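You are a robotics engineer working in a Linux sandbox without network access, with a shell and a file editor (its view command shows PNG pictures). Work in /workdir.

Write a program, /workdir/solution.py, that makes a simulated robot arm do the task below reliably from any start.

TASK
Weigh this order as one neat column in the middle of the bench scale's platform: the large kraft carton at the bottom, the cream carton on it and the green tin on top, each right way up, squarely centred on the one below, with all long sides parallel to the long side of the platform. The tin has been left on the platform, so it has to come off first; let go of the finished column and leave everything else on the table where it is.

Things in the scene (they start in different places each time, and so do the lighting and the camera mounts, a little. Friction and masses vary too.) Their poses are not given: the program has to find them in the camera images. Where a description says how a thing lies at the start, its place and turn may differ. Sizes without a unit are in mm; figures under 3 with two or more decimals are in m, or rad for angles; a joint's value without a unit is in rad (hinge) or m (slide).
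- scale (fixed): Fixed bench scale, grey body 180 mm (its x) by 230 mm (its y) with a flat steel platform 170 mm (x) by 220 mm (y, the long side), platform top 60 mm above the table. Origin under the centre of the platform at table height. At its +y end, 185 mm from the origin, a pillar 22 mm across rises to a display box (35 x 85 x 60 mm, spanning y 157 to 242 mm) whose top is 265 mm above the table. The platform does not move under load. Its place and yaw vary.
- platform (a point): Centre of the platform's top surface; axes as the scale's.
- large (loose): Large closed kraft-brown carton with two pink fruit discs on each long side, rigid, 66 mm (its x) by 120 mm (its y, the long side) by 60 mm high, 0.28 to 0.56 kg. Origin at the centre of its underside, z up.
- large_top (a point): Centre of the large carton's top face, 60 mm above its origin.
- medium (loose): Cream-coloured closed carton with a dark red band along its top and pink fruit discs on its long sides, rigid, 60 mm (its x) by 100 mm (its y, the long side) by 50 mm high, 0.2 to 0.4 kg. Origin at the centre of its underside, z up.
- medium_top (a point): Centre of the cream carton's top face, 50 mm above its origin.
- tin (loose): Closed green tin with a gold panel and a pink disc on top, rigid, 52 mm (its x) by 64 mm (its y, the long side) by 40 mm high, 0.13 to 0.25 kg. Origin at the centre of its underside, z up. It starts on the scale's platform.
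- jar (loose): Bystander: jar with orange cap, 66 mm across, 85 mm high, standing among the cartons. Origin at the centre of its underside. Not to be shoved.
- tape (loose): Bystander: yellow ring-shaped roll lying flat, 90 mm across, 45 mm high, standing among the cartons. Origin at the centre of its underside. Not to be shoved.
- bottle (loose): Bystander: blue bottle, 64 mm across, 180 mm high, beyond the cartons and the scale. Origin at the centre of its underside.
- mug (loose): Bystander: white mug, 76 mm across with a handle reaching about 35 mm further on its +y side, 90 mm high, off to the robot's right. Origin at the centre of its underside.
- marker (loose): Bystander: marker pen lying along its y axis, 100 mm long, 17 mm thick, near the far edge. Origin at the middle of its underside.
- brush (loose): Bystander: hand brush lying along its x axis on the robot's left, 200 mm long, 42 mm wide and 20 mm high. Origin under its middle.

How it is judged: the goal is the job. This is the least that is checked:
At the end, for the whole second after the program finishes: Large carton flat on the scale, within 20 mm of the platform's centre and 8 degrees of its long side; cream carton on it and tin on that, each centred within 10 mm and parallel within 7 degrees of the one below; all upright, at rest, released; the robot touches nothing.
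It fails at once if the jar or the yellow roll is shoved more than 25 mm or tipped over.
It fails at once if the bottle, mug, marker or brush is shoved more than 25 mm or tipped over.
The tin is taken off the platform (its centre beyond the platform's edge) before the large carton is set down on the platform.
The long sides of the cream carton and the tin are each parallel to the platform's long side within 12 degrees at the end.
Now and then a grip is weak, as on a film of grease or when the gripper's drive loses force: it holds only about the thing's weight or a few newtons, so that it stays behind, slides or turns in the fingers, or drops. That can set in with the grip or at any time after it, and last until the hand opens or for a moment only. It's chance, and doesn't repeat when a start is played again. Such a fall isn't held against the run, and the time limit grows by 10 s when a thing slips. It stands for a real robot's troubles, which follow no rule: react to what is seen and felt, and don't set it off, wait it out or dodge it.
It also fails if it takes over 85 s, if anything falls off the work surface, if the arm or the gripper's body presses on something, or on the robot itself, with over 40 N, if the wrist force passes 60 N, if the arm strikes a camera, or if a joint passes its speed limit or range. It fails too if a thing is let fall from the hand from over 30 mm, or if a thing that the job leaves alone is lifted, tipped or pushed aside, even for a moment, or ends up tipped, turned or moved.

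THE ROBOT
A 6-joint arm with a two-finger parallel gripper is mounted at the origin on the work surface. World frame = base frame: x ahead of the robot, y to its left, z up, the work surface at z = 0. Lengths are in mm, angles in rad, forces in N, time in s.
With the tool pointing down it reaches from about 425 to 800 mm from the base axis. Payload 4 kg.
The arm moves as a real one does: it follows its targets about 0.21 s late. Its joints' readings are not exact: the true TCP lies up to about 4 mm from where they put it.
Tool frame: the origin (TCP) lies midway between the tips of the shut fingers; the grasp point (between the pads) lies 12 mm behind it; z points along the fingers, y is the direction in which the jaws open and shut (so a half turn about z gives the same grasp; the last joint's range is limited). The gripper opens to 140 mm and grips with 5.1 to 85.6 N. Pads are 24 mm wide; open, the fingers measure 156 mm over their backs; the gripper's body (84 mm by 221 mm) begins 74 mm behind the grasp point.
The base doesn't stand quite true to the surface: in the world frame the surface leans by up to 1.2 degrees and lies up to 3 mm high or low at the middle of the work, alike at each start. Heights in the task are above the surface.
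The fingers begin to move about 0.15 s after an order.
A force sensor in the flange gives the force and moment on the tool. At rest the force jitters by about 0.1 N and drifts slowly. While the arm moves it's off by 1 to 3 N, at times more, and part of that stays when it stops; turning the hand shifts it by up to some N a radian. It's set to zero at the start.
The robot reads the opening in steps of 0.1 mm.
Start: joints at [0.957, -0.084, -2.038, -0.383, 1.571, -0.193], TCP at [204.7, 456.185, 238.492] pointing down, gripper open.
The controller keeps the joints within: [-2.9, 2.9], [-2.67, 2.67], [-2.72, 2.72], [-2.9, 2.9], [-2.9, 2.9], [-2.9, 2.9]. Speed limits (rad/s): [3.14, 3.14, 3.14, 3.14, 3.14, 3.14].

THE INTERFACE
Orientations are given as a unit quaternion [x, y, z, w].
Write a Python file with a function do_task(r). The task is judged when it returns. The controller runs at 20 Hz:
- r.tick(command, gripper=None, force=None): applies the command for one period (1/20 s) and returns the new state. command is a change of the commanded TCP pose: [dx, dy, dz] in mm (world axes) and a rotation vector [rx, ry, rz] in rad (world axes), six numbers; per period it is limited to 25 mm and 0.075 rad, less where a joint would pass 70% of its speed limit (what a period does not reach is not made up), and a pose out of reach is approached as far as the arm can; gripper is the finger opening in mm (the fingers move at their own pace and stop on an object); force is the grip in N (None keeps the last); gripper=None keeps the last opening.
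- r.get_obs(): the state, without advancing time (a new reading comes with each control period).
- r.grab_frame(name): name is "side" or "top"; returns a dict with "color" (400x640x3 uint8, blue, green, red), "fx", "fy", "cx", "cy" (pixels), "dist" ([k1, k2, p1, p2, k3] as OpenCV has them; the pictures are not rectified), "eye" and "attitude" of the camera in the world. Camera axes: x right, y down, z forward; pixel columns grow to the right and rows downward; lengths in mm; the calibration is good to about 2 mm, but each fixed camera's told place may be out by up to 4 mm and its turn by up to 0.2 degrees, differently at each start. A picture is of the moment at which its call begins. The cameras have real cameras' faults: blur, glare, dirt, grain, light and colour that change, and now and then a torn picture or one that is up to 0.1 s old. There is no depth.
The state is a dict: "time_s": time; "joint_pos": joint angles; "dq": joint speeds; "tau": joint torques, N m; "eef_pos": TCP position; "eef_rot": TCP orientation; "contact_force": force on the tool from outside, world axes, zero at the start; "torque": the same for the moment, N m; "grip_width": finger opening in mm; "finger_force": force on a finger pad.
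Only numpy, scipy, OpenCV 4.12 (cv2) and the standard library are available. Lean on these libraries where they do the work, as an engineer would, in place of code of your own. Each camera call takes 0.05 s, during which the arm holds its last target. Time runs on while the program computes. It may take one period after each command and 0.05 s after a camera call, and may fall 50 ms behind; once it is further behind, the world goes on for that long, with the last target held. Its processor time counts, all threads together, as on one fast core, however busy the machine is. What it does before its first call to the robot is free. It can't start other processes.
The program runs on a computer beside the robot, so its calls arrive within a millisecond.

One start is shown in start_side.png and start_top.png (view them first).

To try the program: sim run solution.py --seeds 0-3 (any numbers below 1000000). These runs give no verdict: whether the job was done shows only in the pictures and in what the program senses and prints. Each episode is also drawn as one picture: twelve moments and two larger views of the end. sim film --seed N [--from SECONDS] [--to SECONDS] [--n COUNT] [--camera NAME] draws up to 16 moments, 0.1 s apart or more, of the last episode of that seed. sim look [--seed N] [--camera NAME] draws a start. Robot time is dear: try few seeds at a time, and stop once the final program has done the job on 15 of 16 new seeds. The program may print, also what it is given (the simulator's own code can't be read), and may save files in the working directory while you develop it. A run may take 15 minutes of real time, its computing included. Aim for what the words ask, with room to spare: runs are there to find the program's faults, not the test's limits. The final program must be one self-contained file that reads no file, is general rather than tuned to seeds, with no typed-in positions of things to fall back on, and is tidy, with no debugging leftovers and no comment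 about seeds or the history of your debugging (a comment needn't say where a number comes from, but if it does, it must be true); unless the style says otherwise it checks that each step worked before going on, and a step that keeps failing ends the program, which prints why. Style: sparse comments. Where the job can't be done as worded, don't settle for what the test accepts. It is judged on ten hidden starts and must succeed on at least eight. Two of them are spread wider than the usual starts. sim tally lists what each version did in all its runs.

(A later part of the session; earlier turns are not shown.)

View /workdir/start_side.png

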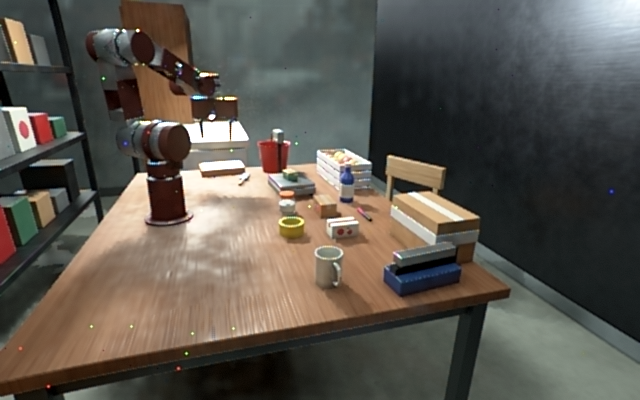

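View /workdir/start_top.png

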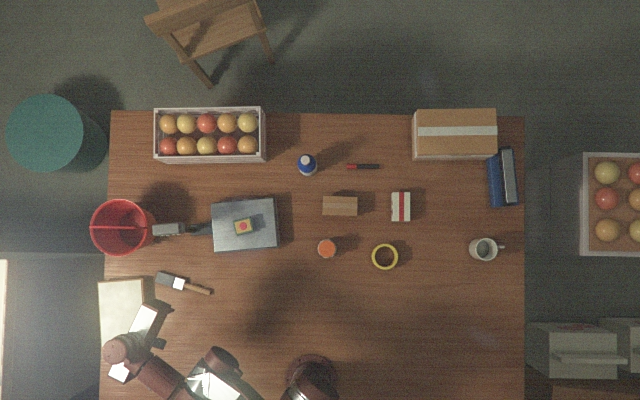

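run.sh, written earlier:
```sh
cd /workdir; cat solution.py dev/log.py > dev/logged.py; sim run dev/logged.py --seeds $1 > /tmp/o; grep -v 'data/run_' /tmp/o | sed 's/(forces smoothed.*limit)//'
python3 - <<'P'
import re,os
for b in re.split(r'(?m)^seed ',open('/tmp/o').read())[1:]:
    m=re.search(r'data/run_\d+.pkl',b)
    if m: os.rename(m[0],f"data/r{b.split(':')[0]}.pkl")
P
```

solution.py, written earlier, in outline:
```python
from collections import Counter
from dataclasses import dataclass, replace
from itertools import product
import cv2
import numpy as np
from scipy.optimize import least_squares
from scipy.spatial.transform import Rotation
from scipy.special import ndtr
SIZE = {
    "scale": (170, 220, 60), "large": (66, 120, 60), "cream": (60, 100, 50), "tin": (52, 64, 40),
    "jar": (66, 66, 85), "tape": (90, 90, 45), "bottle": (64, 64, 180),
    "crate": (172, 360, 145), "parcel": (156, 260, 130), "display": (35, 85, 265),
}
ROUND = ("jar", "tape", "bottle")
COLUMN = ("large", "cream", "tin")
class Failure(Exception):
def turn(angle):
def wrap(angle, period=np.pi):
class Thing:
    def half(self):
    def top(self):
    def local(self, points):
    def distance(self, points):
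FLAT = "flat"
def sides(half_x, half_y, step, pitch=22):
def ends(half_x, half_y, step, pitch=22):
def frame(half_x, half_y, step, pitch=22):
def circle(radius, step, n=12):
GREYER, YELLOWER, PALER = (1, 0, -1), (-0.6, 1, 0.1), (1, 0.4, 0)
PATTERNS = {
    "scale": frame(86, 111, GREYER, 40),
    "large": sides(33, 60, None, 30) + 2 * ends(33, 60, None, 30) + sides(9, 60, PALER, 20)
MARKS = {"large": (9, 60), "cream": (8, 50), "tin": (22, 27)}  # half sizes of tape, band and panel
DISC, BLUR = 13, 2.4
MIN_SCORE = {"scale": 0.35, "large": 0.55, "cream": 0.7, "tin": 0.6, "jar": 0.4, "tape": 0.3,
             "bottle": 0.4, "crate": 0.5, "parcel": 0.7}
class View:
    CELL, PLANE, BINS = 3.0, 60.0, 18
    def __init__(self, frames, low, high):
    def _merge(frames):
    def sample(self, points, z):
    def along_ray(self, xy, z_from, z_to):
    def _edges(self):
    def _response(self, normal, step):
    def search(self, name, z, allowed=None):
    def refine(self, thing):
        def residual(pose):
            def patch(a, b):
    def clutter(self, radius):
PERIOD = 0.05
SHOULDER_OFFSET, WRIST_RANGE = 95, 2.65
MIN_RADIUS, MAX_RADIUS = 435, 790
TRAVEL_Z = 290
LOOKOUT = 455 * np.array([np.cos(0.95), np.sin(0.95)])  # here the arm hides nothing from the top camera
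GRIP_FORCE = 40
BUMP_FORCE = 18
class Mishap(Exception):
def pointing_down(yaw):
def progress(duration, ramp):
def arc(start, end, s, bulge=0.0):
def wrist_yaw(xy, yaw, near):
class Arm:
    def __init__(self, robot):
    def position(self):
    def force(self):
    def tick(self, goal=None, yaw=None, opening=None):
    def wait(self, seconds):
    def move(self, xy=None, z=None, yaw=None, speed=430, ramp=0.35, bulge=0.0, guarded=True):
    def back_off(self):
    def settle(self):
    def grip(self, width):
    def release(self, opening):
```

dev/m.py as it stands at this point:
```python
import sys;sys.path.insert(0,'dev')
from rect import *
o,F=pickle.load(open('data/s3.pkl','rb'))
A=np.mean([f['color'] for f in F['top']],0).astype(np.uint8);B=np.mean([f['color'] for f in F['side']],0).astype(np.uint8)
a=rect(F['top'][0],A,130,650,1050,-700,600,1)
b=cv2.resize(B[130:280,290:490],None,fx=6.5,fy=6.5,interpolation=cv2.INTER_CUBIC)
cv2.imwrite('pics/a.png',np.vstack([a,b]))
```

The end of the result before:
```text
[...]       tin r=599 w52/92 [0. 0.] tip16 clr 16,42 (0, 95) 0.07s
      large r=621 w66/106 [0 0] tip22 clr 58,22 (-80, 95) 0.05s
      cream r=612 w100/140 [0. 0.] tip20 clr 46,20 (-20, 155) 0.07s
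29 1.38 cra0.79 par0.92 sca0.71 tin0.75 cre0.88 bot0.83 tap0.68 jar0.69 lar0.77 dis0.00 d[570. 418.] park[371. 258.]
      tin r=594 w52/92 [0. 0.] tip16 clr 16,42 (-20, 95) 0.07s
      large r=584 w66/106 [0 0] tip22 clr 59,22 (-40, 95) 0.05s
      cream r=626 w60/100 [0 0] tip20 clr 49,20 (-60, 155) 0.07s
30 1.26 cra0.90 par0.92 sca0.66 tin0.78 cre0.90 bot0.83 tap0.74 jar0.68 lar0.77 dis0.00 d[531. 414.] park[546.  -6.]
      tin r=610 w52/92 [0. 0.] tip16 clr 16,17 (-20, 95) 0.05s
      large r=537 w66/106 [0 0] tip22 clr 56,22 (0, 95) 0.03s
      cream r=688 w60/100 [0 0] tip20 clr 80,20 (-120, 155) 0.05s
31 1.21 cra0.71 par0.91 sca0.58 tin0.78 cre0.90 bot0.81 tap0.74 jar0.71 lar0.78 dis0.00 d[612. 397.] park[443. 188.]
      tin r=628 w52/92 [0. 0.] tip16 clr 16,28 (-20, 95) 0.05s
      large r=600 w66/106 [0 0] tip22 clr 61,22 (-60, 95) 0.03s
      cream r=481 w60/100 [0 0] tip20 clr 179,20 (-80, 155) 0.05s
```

```bash
cd /workdir; time bash dev/run.sh 2-3
```

```text
seed 2: ran (77.33 s, 2.38 s of it while the program computed)
  peaks : {'wrist_N': 16.13, 'joint_speed': 0.62}
  printed:
    0.0 tin(555.5,178.8,-62.2,b60,s0.78) -> tin(393.8,240.8,27.8,b0,s0.78) e=[0. 0.]
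       11.8 touch dz=0.7 w=51.816
       14.2 seen tin(398.0,251.3,27.8,b0,s0.77)
    14.2 large(611.0,-155.7,-8.2,b0,s0.76) -> large(557.8,210.7,-18.9,b60,s0.76) e=[-4.2 -3.8]
       25.1 touch dz=5.6 w=65.824
       27.6 seen large(560.3,213.7,-15.6,b60,s0.72)
    27.6 large(560.3,213.7,-15.6,b60,s0.72) -> large(557.8,210.7,-18.9,b60,s0.72) e=[-3.7 -4.5]
       35.9 touch dz=-0.6 w=66.50399999999999
       38.5 seen large(560.0,210.0,-18.1,b60,s0.71)
    38.5 cream(378.6,-238.1,62.3,b0,s0.88) -> cream(560.0,210.0,-18.1,b120,s0.88) e=[-3.5 -3. ]
       50.0 touch dz=7.6 w=59.839999999999996
       52.5 seen cream(564.5,213.2,-18.0,b120,s0.83)
    52.5 cream(564.5,213.2,-18.0,b120,s0.83) -> cream(560.0,210.0,-18.1,b120,s0.83) e=[-4.4 -4.3]
       60.7 touch dz=-0.4 w=59.839999999999996
       63.2 seen cream(563.1,210.2,-17.9,b120,s0.83)
    63.2 tin(398.0,251.3,27.8,b0,s0.77) -> tin(563.1,210.2,-17.9,b170,s0.77) e=[-4.7 -4.3]
       73.2 touch dz=-0.5 w=51.816
       75.6 seen tin(568.4,210.4,-18.2,b170,s0.78)
    large: 2.3 mm and 0.8 degrees from the one below.
    cream: 3.1 mm and 0.3 degrees from the one below.
    tin: 5.3 mm and 0.3 degrees from the one below.
seed 3: ran (75.97 s, 1.92 s of it while the program computed)
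  peaks : {'wrist_N': 13.58, 'joint_speed': 0.63}
  printed:
    0.0 tin(512.8,193.2,-57.4,b60,s0.79) -> tin(365.4,238.3,32.6,b0,s0.79) e=[0. 0.]
       11.2 touch dz=0.3 w=51.816
       13.4 seen tin(366.2,238.5,32.5,b0,s0.78)
    13.4 large(460.3,-79.2,4.2,b0,s0.77) -> large(538.5,202.5,4.4,b60,s0.77) e=[0.3 1.8]
       23.8 touch dz=4.2 w=65.96000000000001
       26.4 seen large(541.3,202.1,-0.8,b60,s0.75)
    26.4 large(541.3,202.1,-0.8,b60,s0.75) -> large(538.5,202.5,4.4,b60,s0.75) e=[0.5 2.1]
       34.8 touch dz=-0.6 w=66.776
       37.4 seen large(540.9,202.8,3.1,b60,s0.70)
    37.4 cream(421.9,-268.6,82.2,b0,s0.88) -> cream(540.9,202.8,3.1,b120,s0.88) e=[0.6 0. ]
       49.2 touch dz=8.1 w=59.839999999999996
       51.6 seen cream(543.1,207.4,3.1,b120,s0.85)
    51.6 cream(543.1,207.4,3.1,b120,s0.85) -> cream(540.9,202.8,3.1,b120,s0.85) e=[0.8 1.1]
       59.6 touch dz=-0.4 w=59.839999999999996
       62.1 seen cream(543.2,203.5,3.3,b120,s0.83)
    62.1 tin(366.2,238.5,32.5,b0,s0.78) -> tin(543.2,203.5,3.3,b170,s0.78) e=[0.6 1.4]
       71.8 touch dz=-0.5 w=51.816
       74.2 seen tin(546.0,204.6,2.9,b170,s0.78)
    large: 2.4 mm and 1.3 degrees from the one below.
    cream: 2.4 mm and 0.2 degrees from the one below.
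    tin: 3.0 mm and 0.3 degrees from the one below.
seed 2 drawn, picture: /workdir/pics/film_34_2.png
seed 3 drawn, picture: /workdir/pics/film_34_3.png
2 run

real	1m8.476s
user	0m0.073s
sys	0m0.004s
```

View /workdir/pics/film_34_3.png

```bash
cd /workdir; python3 -c "import matplotlib; print('ok')"; cat > dev/tr.py <<'E'
import pickle,sys,numpy as np
from scipy.spatial.transform import Rotation as R
L,F=pickle.load(open(f'data/r{sys.argv[1]}.pkl','rb'))
np.set_printoptions(precision=1,suppress=True,linewidth=200)
k=int(sys.argv[4]) if len(sys.argv)>4 else 1
for o,c,g in L[::k]:
    if float(sys.argv[2])<=o['time_s']<=float(sys.argv[3]):
        M=R.from_quat(o['eef_rot']).as_matrix()
        print(f"{o['time_s']:.2f}",o['eef_pos'],f"yaw{np.degrees(np.arctan2(M[1,0],M[0,0])):.1f}",'tilt',np.degrees(M[:2,2]),'c',c[:3],'F',o['contact_force'],'T',o['torque']*100,f"w{o['grip_width']:.1f} ff{o['finger_force']:.1f} dq{abs(o['dq']).max():.3f}",g or '')
E
python3 dev/tr.py 3 15.5 25 2; cat > dev/ov.py <<'E'
import sys,pickle;sys.path.insert(0,'.')
from solution import *
L,F=pickle.load(open(f'data/r{sys.argv[1]}.pkl','rb'))
c=np.array([float(sys.argv[2]),float(sys.argv[3])]);h=float(sys.argv[4]) if len(sys.argv)>4 else 130
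T=[]
for t in sorted({f[0] for f in F if f[1]=='top'}):
    v=View([f[2] for f in F if f[0]==t and f[1]=='top'],(0,0),(30,30))
    a=np.linspace(h,-h,480);P=c+np.stack(np.meshgrid(a,a,indexing='ij'),-1)
    im=v.sample(P,120).clip(0,255).astype(np.uint8);cv2.putText(im,f'{t:.1f}',(3,20),0,.7,(255,255,255),2);T.append(im)
while len(T)%4:T.append(T[0]*0)
cv2.imwrite('pics/a.png',np.vstack([np.hstack(T[i:i+4]) for i in range(0,len(T),4)]))
E
python3 dev/ov.py 3 540 202
```

View /workdir/pics/a.png

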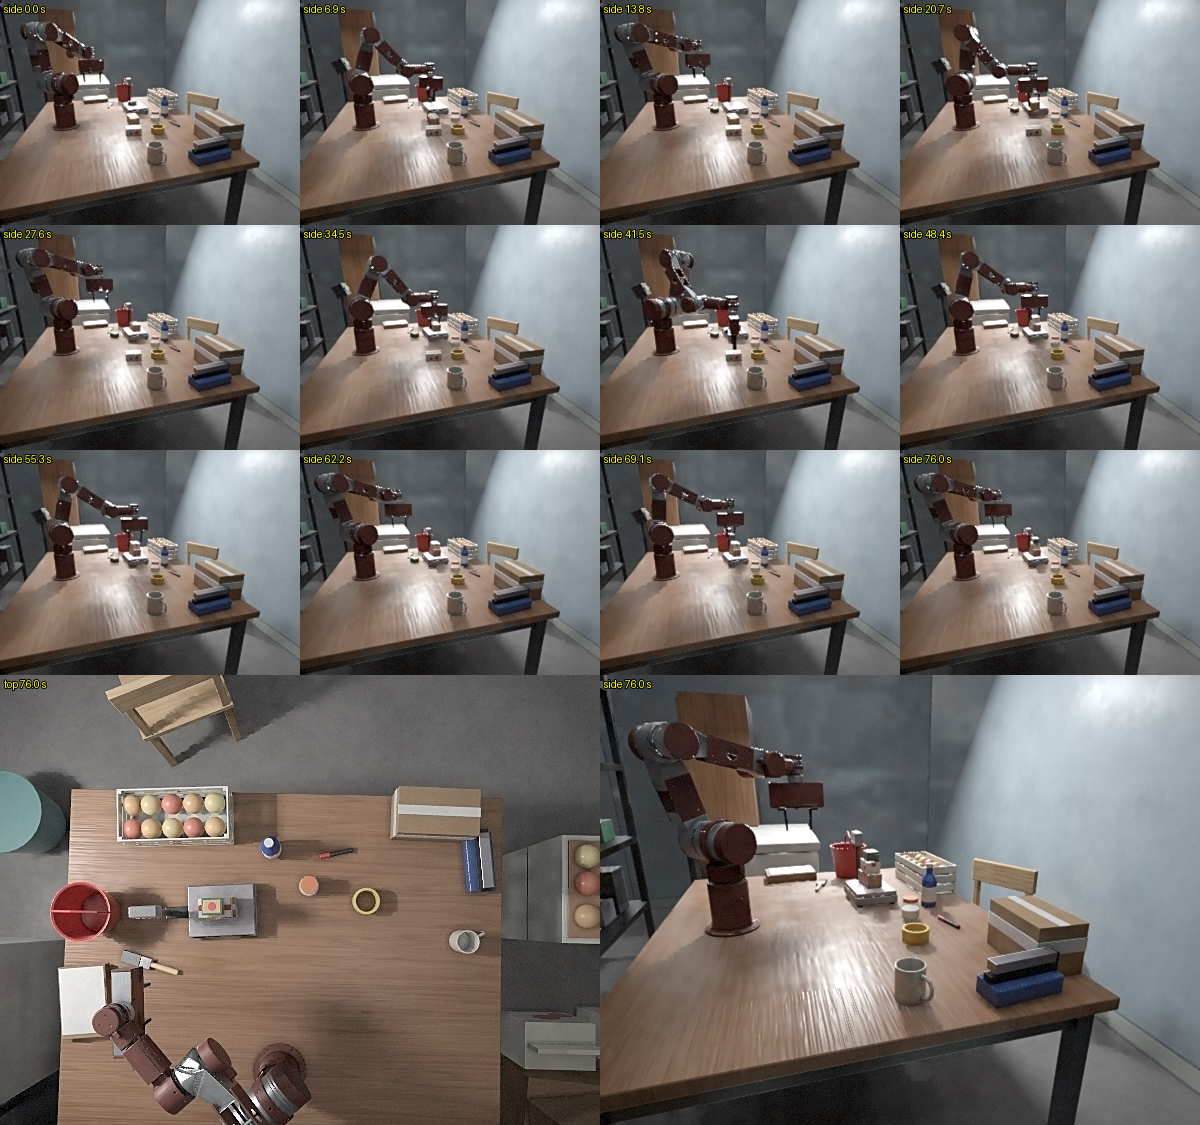

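```text
15.55 [443.5 128.3 289.1] yaw105.6 tilt [-0.1  0. ] c [  3.1 -21.2   0. ] F [ 1.1  0.9 -1.7] T [ 0.9 -1.7  0.8] w105.9 ff0.0 dq0.920 
15.65 [454.4  87.1 289.1] yaw103.2 tilt [-0.1  0. ] c [  1.1 -21.4   0. ] F [1.7 1.7 0.8] T [ 1.9 -2.2  0.4] w105.9 ff0.0 dq0.921 
15.75 [461.5  45.  289.1] yaw100.9 tilt [-0.1  0. ] c [ -0.8 -19.8   0. ] F [-0.3  0.2 -0.4] T [ 2.  -3.5  0.4] w105.9 ff0.0 dq0.917 
15.85 [464.6   2.8 289.1] yaw98.6 tilt [-0.1  0. ] c [ -1.3 -11.8   0. ] F [-1.4 -0.3 -2.3] T [-6.3 -2.6  1.1] w105.9 ff0.0 dq0.872 
15.95 [464.2 -34.2 289. ] yaw96.5 tilt [-0.1 -0. ] c [-0.4 -3.1  0. ] F [ 0.2 -1.3 -0.5] T [-17.2  -0.6   0.5] w105.9 ff0.0 dq0.675 
16.05 [462.2 -58.9 288.9] yaw95.1 tilt [-0.1 -0. ] c [ 0.   0.  -0.3] F [-1.5 -1.7 -1.6] T [-18.    2.7   0.8] w105.9 ff0.0 dq0.381 
16.15 [460.9 -70.7 288.9] yaw94.5 tilt [-0.1 -0. ] c [ 0.   0.  -6.1] F [-1.  -0.5 -0.8] T [-9.8  5.1  0.6] w105.9 ff0.0 dq0.147 
16.25 [461.7 -75.3 287.7] yaw94.3 tilt [ 0.2 -0.1] c [  0.    0.  -15.4] F [-0.7  0.   2.4] T [-3.2  1.9  1.3] w105.9 ff0.0 dq0.287 
16.35 [462.5 -76.9 275.3] yaw94.3 tilt [ 0.4 -0.2] c [  0.    0.  -21.2] F [-1.  -0.3  1.7] T [0.1 3.6 1.1] w105.9 ff0.0 dq0.726 
16.45 [463.6 -77.7 248.4] yaw94.3 tilt [ 0.4 -0.2] c [  0.    0.  -21.5] F [-1.   0.6  1.6] T [1.5 2.6 1.3] w105.9 ff0.0 dq1.199 
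16.55 [464.3 -78.1 210.9] yaw94.3 tilt [ 0.2 -0.1] c [  0.   0. -20.] F [-0.1 -0.4  0.1] T [0.2 3.1 0.2] w105.9 ff0.0 dq1.523 
16.65 [464.6 -78.4 169.9] yaw94.3 tilt [ 0.1 -0.1] c [  0.    0.  -12.2] F [-1.2 -0.6  0.3] T [-0.6 -0.5  1.7] w105.9 ff0.0 dq1.618 
16.75 [463.  -78.  132.1] yaw94.3 tilt [-0.2  0. ] c [ 0.   0.  -3.3] F [ 0.3 -0.8 -2.3] T [0.1 0.6 1.3] w105.9 ff0.0 dq1.315 
16.85 [460.8 -77.3 106.3] yaw94.3 tilt [-0.5  0.1] c [0. 0. 0.] F [-0.6  0.5 -3.5] T [-0.6  3.   0.5] w105.9 ff0.0 dq0.779 
16.95 [460.3 -77.1  94.9] yaw94.3 tilt [-0.4  0.1] c [0. 0. 0.] F [-1.1  0.9 -0.8] T [0.2 3.1 1.6] w105.9 ff0.0 dq0.357 
17.05 [460.8 -77.3  91.5] yaw94.3 tilt [-0.2  0. ] c [0. 0. 0.] F [-0.7  0.6 -0.2] T [-0.   1.   0.5] w105.9 ff0.0 dq0.143 
17.15 [461.1 -77.4  90.8] yaw94.3 tilt [-0. -0.] c [0. 0. 0.] F [-0.3  0.2  0.1] T [1.  1.1 0.7] w105.9 ff0.0 dq0.056 
17.25 [460.9 -77.5  90.4] yaw94.2 tilt [ 0. -0.] c [0. 0. 0.] F [-0.5  0.4 -0. ] T [0.6 1.4 0.3] w105.9 ff0.0 dq0.021 
17.35 [460.6 -77.6  90. ] yaw94.2 tilt [-0. -0.] c [-0.2  0.2 -0.2] F [-0.4  0.4  0.2] T [2.1 1.9 0. ] w105.9 ff0.0 dq0.008 
17.45 [460.3 -77.6  89.7] yaw94.2 tilt [-0. -0.] c [ 0.   0.  -1.2] F [-0.6  0.3 -0.1] T [0.7 1.1 0.9] w105.9 ff0.0 dq0.007 
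17.55 [460.3 -77.5  89.1] yaw94.2 tilt [-0. -0.] c [ 0.   0.  -3.8] F [-0.9  0.1  0.1] T [0.3 1.4 0.4] w105.9 ff0.0 dq0.080 
17.65 [460.6 -77.6  86.2] yaw94.2 tilt [ 0.1 -0. ] c [ 0.  0. -4.] F [-0.2 -0.2  0.3] T [-0.5  1.  -0.3] w105.9 ff0.0 dq0.218 
17.75 [460.1 -77.5  79.7] yaw94.2 tilt [-0.  0.] c [ 0.  0. -4.] F [-0.1 -0.2  0.2] T [1.1 1.5 0.6] w105.9 ff0.0 dq0.295 
17.85 [459.8 -77.4  72. ] yaw94.2 tilt [-0.1  0.1] c [ 0.  0. -4.] F [-1.6  1.6  0.2] T [0.8 1.7 1.1] w105.9 ff0.0 dq0.336 
17.95 [459.8 -77.4  64.3] yaw94.2 tilt [-0.1  0.1] c [ 0.  0. -4.] F [-1.1  0.3 -0.3] T [-0.3  0.8  1. ] w105.9 ff0.0 dq0.349 
18.05 [459.9 -77.4  56.4] yaw94.2 tilt [-0.1  0.1] c [ 0.  0. -4.] F [-1.  -0.2 -0.3] T [-0.7  2.7 -0.2] w105.9 ff0.0 dq0.354 
18.15 [460.  -77.5  48.4] yaw94.2 tilt [-0.1  0.1] c [ 0.  0. -4.] F [-0.  -0.9  0.2] T [0.9 1.3 0.2] w105.9 ff0.0 dq0.350 
18.25 [460.  -77.5  40.4] yaw94.2 tilt [-0.1  0.1] c [ 0.   0.  -3.8] F [-0.   0.4 -0.3] T [-0.5  2.2  1. ] w105.9 ff0.0 dq0.350 
18.35 [459.9 -77.4  32.4] yaw94.2 tilt [-0.1  0.1] c [ 0.   0.  -1.2] F [-0.4  0.9  0.3] T [0.1 1.2 0.7] w105.9 ff0.0 dq0.335 
18.45 [459.  -77.2  25.2] yaw94.2 tilt [-0.3  0.1] c [0. 0. 0.] F [-0.7  0.7 -0.8] T [ 0.7  2.1 -0.1] w105.9 ff0.0 dq0.219 
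18.55 [459.  -77.1  22.1] yaw94.2 tilt [-0.2  0.1] c [0. 0. 0.] F [-0.3  0.5 -0.8] T [1.6 1.5 0.7] w105.9 ff0.0 dq0.097 
18.65 [459.6 -77.4  21.6] yaw94.2 tilt [-0.1  0.1] c [0. 0. 0.] F [-0.4  0.5 -0.3] T [0.1 0.7 1. ] w105.9 ff0.0 dq0.039 
18.75 [459.9 -77.5  21.5] yaw94.2 tilt [-0.1  0. ] c [0. 0. 0.] F [-0.8  0.4 -0.3] T [0.7 1.4 0.7] w101.2 ff0.0 dq0.014 
18.85 [459.9 -77.5  21.4] yaw94.2 tilt [-0.1  0. ] c [0. 0. 0.] F [-0.7  0.4 -0.3] T [-0.   1.1  0.5] w81.9 ff0.0 dq0.005 
18.95 [459.8 -77.5  21.2] yaw94.1 tilt [-0.1  0. ] c [0. 0. 0.] F [-1.7  1.   0.8] T [ 7.6 39.2 -2.5] w66.0 ff39.9 dq0.017 
19.05 [459.8 -77.5  21.2] yaw94.1 tilt [-0.1  0. ] c [0. 0. 0.] F [-1.9  0.8  1.5] T [ 3.1 45.7 -2. ] w66.0 ff39.9 dq0.006 
19.15 [459.8 -77.5  21.2] yaw94.1 tilt [-0.1  0. ] c [0.  0.  1.1] F [-2.2  0.9  2. ] T [ 5.1 58.4 -1.7] w66.0 ff39.9 dq0.002 
19.25 [459.8 -77.5  21.2] yaw94.1 tilt [-0.1  0. ] c [0. 0. 5.] F [ 0.4 -0.4 -1.8] T [-12.7 -10.9   3.3] w66.0 ff39.9 dq0.076 
19.35 [458.  -76.5  22.8] yaw94.1 tilt [-0.4  0.2] c [0.  0.  8.9] F [-1.4  0.2 -6.3] T [7.7 5.  0.4] w66.0 ff39.9 dq0.288 
19.45 [458.2 -76.7  32.3] yaw94.1 tilt [-0.4  0.2] c [ 0.  0. 10.] F [-1.1  0.3 -6.1] T [-1.  -0.5  1. ] w66.0 ff39.9 dq0.551 
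19.55 [458.2 -76.7  47.3] yaw94.1 tilt [-0.4  0.2] c [ 0.  0. 10.] F [ 0.9  0.5 -5.7] T [-1.1  1.5  0.9] w66.0 ff39.9 dq0.745 
19.65 [458.5 -76.7  65.5] yaw94.1 tilt [-0.4  0.2] c [0.  0.  8.1] F [ 0.1  0.9 -4. ] T [1.9 1.5 1. ] w66.0 ff39.9 dq0.828 
19.75 [459.2 -76.9  84.5] yaw94.2 tilt [-0.2  0.1] c [0.  0.  3.9] F [-0.4 -0.4 -3.6] T [ 0.3 -0.8  1. ] w66.0 ff39.9 dq0.766 
19.85 [459.6 -77.1 100.3] yaw94.2 tilt [-0.1  0.1] c [0.  0.  0.5] F [ 0.3 -0.5 -4. ] T [ 0.4  0.3 -0.2] w66.0 ff39.9 dq0.534 
19.95 [459.5 -77.1 109.5] yaw94.2 tilt [-0.   0.1] c [0.2 0.6 0. ] F [-1.5  0.3 -3.8] T [0.8 2.3 0.3] w66.0 ff39.9 dq0.278 
20.05 [458.9 -76.8 112.8] yaw94.1 tilt [-0.1  0.1] c [1.  2.8 0. ] F [-1.1 -0.1 -4.5] T [-2.9  4.   0.6] w66.0 ff39.9 dq0.119 
20.15 [459.4 -75.  113.9] yaw94.1 tilt [-0.2  0.1] c [2. 6. 0.] F [-1.6 -1.3 -5.1] T [-8.1  5.6  0.5] w66.0 ff39.9 dq0.086 
20.25 [461.8 -69.5 114.9] yaw94.1 tilt [-0.2  0.1] c [2.8 8.9 0. ] F [-1.2 -1.9 -4.8] T [-13.3   8.4   0.9] w66.0 ff39.9 dq0.195 
20.35 [466.1 -58.6 115.8] yaw94.1 tilt [-0.1  0. ] c [ 3.2 10.6  0. ] F [-1.4 -0.6 -5.2] T [-13.3   4.1   0.5] w66.0 ff39.9 dq0.317 
20.45 [471.2 -42.4 115.7] yaw94.1 tilt [-0.1  0.1] c [ 3.2 10.9  0. ] F [-1.4 -1.5 -4.4] T [-6.4  3.5  0.9] w66.0 ff39.9 dq0.405 
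20.55 [477.1 -23.1 115.7] yaw94.2 tilt [-0.1  0.1] c [ 3.3 11.2  0. ] F [-0.2 -0.9 -3.6] T [-2.7  2.   1.1] w66.0 ff39.9 dq0.453 
20.65 [483.3  -2.1 115.6] yaw94.2 tilt [-0.1  0.1] c [ 3.5 11.6  0. ] F [-0.9 -0.6 -4.7] T [-1.8  3.   0.3] w66.0 ff39.9 dq0.474 
20.75 [489.8  20.  115.5] yaw94.3 tilt [-0.2  0.1] c [ 3.6 12.1  0. ] F [-1.7 -1.6 -4.2] T [-2.5  3.3  1. ] w66.0 ff39.9 dq0.485 
20.85 [496.7  42.9 115.4] yaw94.3 tilt [-0.2  0.1] c [ 3.7 12.6  0. ] F [-0.5 -1.  -3.8] T [-1.1  2.7  1. ] w66.0 ff39.9 dq0.490 
20.95 [503.8  66.8 115.3] yaw94.3 tilt [-0.2  0. ] c [ 3.7 13.1  0. ] F [ 0.1 -0.5 -3.6] T [-2.9  3.5  0.5] w66.0 ff39.9 dq0.495 
21.05 [511.1  91.6 115.2] yaw94.3 tilt [-0.2  0. ] c [ 3.5 13.7  0. ] F [-1.6 -0.  -5.5] T [-2.5  2.2 -0.3] w66.0 ff39.9 dq0.499 
21.15 [518.4 117.5 115. ] yaw94.3 tilt [-0.2  0. ] c [ 2.8 12.5  0. ] F [-0.7 -0.1 -4.1] T [-2.2  0.3  0.7] w66.0 ff39.9 dq0.497 
21.25 [525.1 143.9 114.8] yaw94.4 tilt [-0.2  0. ] c [1.7 8.9 0. ] F [-0.5  1.  -4.7] T [ 5.  -2.3  0.4] w66.0 ff39.9 dq0.467 
21.35 [530.3 168.  114.5] yaw94.4 tilt [-0.3  0.1] c [0.7 4.5 0. ] F [-0.6  1.5 -5.3] T [13.  -4.1 -0.6] w66.0 ff39.9 dq0.394 
21.45 [533.6 186.4 114.2] yaw94.5 tilt [-0.3  0.1] c [0.2 1.  0. ] F [-1.   2.3 -4.1] T [17.7 -2.3  0.7] w66.0 ff39.9 dq0.269 
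21.55 [535.4 197.1 114.3] yaw94.5 tilt [-0.3  0.1] c [0. 0. 0.] F [-1.8  1.5 -4.6] T [14.5  1.2  0.9] w66.0 ff39.9 dq0.139 
21.65 [536.8 201.5 115. ] yaw94.4 tilt [-0.2  0.1] c [0. 0. 0.] F [-0.7  0.3 -4.6] T [7.6 0.3 0.3] w66.0 ff39.9 dq0.059 
21.75 [537.5 202.9 115.5] yaw94.3 tilt [-0.1  0. ] c [0. 0. 0.] F [-1.   0.4 -4.1] T [2.3 1.6 0.2] w66.0 ff39.9 dq0.023 
21.85 [537.8 203.5 115.7] yaw94.3 tilt [-0.1  0. ] c [0. 0. 0.] F [-0.3  0.1 -4.1] T [1.2 2.1 0.5] w66.0 ff39.9 dq0.012 
21.95 [537.9 203.8 115.8] yaw94.3 tilt [-0.1  0. ] c [0.9 0.8 1.2] F [-0.8 -0.1 -4.2] T [1.3 2.5 0.8] w66.0 ff39.9 dq0.007 
22.05 [538.1 204.1 116.1] yaw94.3 tilt [-0.1  0. ] c [ 0.   0.  -1.1] F [-0.6 -0.  -5. ] T [-1.5  3.3  0.3] w66.0 ff39.9 dq0.020 
22.15 [538.6 204.8 116. ] yaw94.4 tilt [-0.  0.] c [ 0.   0.  -1.1] F [-0.7 -0.3 -4.3] T [0.8 1.5 0.9] w66.0 ff39.9 dq0.035 
22.25 [538.8 205.1 114.5] yaw94.4 tilt [-0.  0.] c [ 0.   0.  -1.1] F [-1.1  0.4 -4.6] T [0.8 3.8 0.9] w66.0 ff39.9 dq0.066 
22.35 [539.4 205.3 113. ] yaw94.4 tilt [0.1 0. ] c [ 0.   0.  -1.1] F [-1.2  0.5 -3.4] T [1.6 0.1 0.8] w66.0 ff39.9 dq0.068 
22.45 [539.  205.3 110.5] yaw94.4 tilt [0. 0.] c [ 0.   0.  -1.1] F [-1.3  0.1 -3.8] T [0.6 3.3 0.3] w66.0 ff39.9 dq0.067 
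22.55 [538.9 205.3 108.2] yaw94.4 tilt [0. 0.] c [ 0.   0.  -1.1] F [-0.4 -0.2 -4. ] T [0.7 2.1 1.1] w66.0 ff39.9 dq0.072 
22.65 [539.  205.3 106.1] yaw94.4 tilt [0. 0.] c [ 0.   0.  -1.1] F [-0.4 -0.2 -3.4] T [1.3 2.3 0. ] w66.0 ff39.9 dq0.070 
22.75 [538.9 205.3 103.9] yaw94.4 tilt [0. 0.] c [ 0.   0.  -1.1] F [ 0.1  0.5 -3.9] T [1.3 0.9 0. ] w66.0 ff39.9 dq0.070 
22.85 [538.9 205.3 101.7] yaw94.4 tilt [0. 0.] c [ 0.   0.  -1.1] F [-0.3  0.4 -4.1] T [0.8 1.9 0. ] w66.0 ff39.9 dq0.068 
22.95 [538.9 205.3  99.5] yaw94.4 tilt [0. 0.] c [ 0.   0.  -1.1] F [-0.3  0.1 -3.2] T [ 1.   1.5 -0.8] w66.0 ff39.9 dq0.071 
23.05 [538.9 205.3  97.3] yaw94.4 tilt [0. 0.] c [ 0.   0.  -1.1] F [-0.4  0.1 -4.1] T [1.  2.4 0.2] w66.0 ff39.9 dq0.069 
23.15 [538.9 205.3  95.1] yaw94.4 tilt [0. 0.] c [ 0.   0.  -1.1] F [-0.4  0.4 -4.3] T [1.5 2.4 1.1] w66.0 ff39.9 dq0.071 
23.25 [538.9 205.3  92.9] yaw94.4 tilt [0. 0.] c [ 0.   0.  -1.1] F [-0.5  0.6 -4.1] T [ 1.5  1.  -0.6] w66.0 ff39.9 dq0.070 
23.35 [538.9 205.3  90.7] yaw94.4 tilt [0. 0.] c [ 0.   0.  -1.1] F [-0.3 -0.3 -4. ] T [1.3 2.  0.3] w66.0 ff39.9 dq0.069 
23.45 [538.9 205.3  88.5] yaw94.4 tilt [0. 0.] c [ 0.   0.  -1.1] F [-0.6  0.7 -4.4] T [ 0.7  2.1 -0.5] w66.0 ff39.9 dq0.069 
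23.55 [538.9 205.3  86.3] yaw94.4 tilt [0. 0.] c [ 0.   0.  -1.1] F [-0.2  0.4 -3.9] T [1.  1.2 0.9] w66.0 ff39.9 dq0.068 
23.65 [540.5 205.5  86. ] yaw94.4 tilt [0.3 0. ] c [ 0.   0.  -1.1] F [-2.2  0.1  5. ] T [-25.5  75.6   0.1] w66.0 ff39.9 dq0.088 
23.75 [542.  205.8  86.1] yaw94.4 tilt [0.6 0.1] c [0. 0. 0.] F [-3.8 -0.2 13.4] T [-41.2 133.7   1.7] w66.0 ff39.9 dq0.006 
23.85 [541.2 205.5  86.1] yaw94.4 tilt [0.4 0. ] c [0. 0. 0.] F [0.2 0.6 3.8] T [-10.1  -9.    1.6] w66.0 ff39.9 dq0.076 106.0
23.95 [540.  205.4  86. ] yaw94.4 tilt [0.2 0. ] c [0. 0. 0.] F [0.1 0.8 1.4] T [-9.  -7.2  1.7] w66.0 ff39.9 dq0.046 
24.05 [539.  205.3  85.5] yaw94.4 tilt [ 0. -0.] c [0. 0. 0.] F [-0.1  0.2 -0.3] T [-1.3  2.3  1. ] w79.7 ff0.0 dq0.021 
24.15 [539.1 205.2  85.9] yaw94.4 tilt [ 0. -0.] c [0. 0. 0.] F [-0.6  0.3 -0.5] T [-0.9  1.3  1.7] w99.8 ff0.0 dq0.008 
24.25 [538.9 205.2  86. ] yaw94.4 tilt [ 0. -0.] c [0.  0.  0.3] F [-0.7  0.4 -0.4] T [-0.2  2.2  0.6] w105.3 ff0.0 dq0.004 
24.35 [538.8 205.2  86.1] yaw94.4 tilt [ 0. -0.] c [0.  0.  6.1] F [-0.2  0.7 -0.5] T [0.5 0.6 0.7] w105.9 ff0.0 dq0.031 
24.45 [537.2 204.8  87.7] yaw94.4 tilt [-0.3 -0.1] c [ 0.   0.  15.4] F [-0.4 -0.7 -2.1] T [-1.1  1.6  0.1] w105.9 ff0.0 dq0.260 
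24.55 [536.1 204.6  99.4] yaw94.4 tilt [-0.5 -0.1] c [ 0.   0.  21.2] F [-0.9  0.7 -2.9] T [0.4 2.8 0.8] w105.9 ff0.0 dq0.650 
24.65 [537.2 204.9 126.2] yaw94.4 tilt [-0.5 -0.1] c [ 0.   0.  21.5] F [ 0.6 -0.2 -1.9] T [0.1 0.9 0.6] w105.9 ff0.0 dq1.036 
24.75 [539.3 205.3 163.6] yaw94.4 tilt [-0.2 -0.1] c [ 0.   0.  20.4] F [ 0.6 -0.3 -1. ] T [-0.  -0.5  0.1] w105.9 ff0.0 dq1.244 
24.85 [540.7 205.7 204.7] yaw94.4 tilt [-0. -0.] c [ 0.   0.  13.1] F [-0.2  0.3 -1.3] T [-0.3  1.2  1.4] w105.9 ff0.0 dq1.268 
24.95 [541.6 205.9 243.6] yaw94.4 tilt [0.3 0. ] c [0. 0. 4.] F [-1.3  0.5  2.9] T [0.1 1.7 0.6] w105.9 ff0.0 dq1.013 
Traceback (most recent call last):
  File "<string>", line 1, in <module>
    import matplotlib; print('ok')
    ^^^^^^^^^^^^^^^^^
ModuleNotFoundError: No module named 'matplotlib'
```

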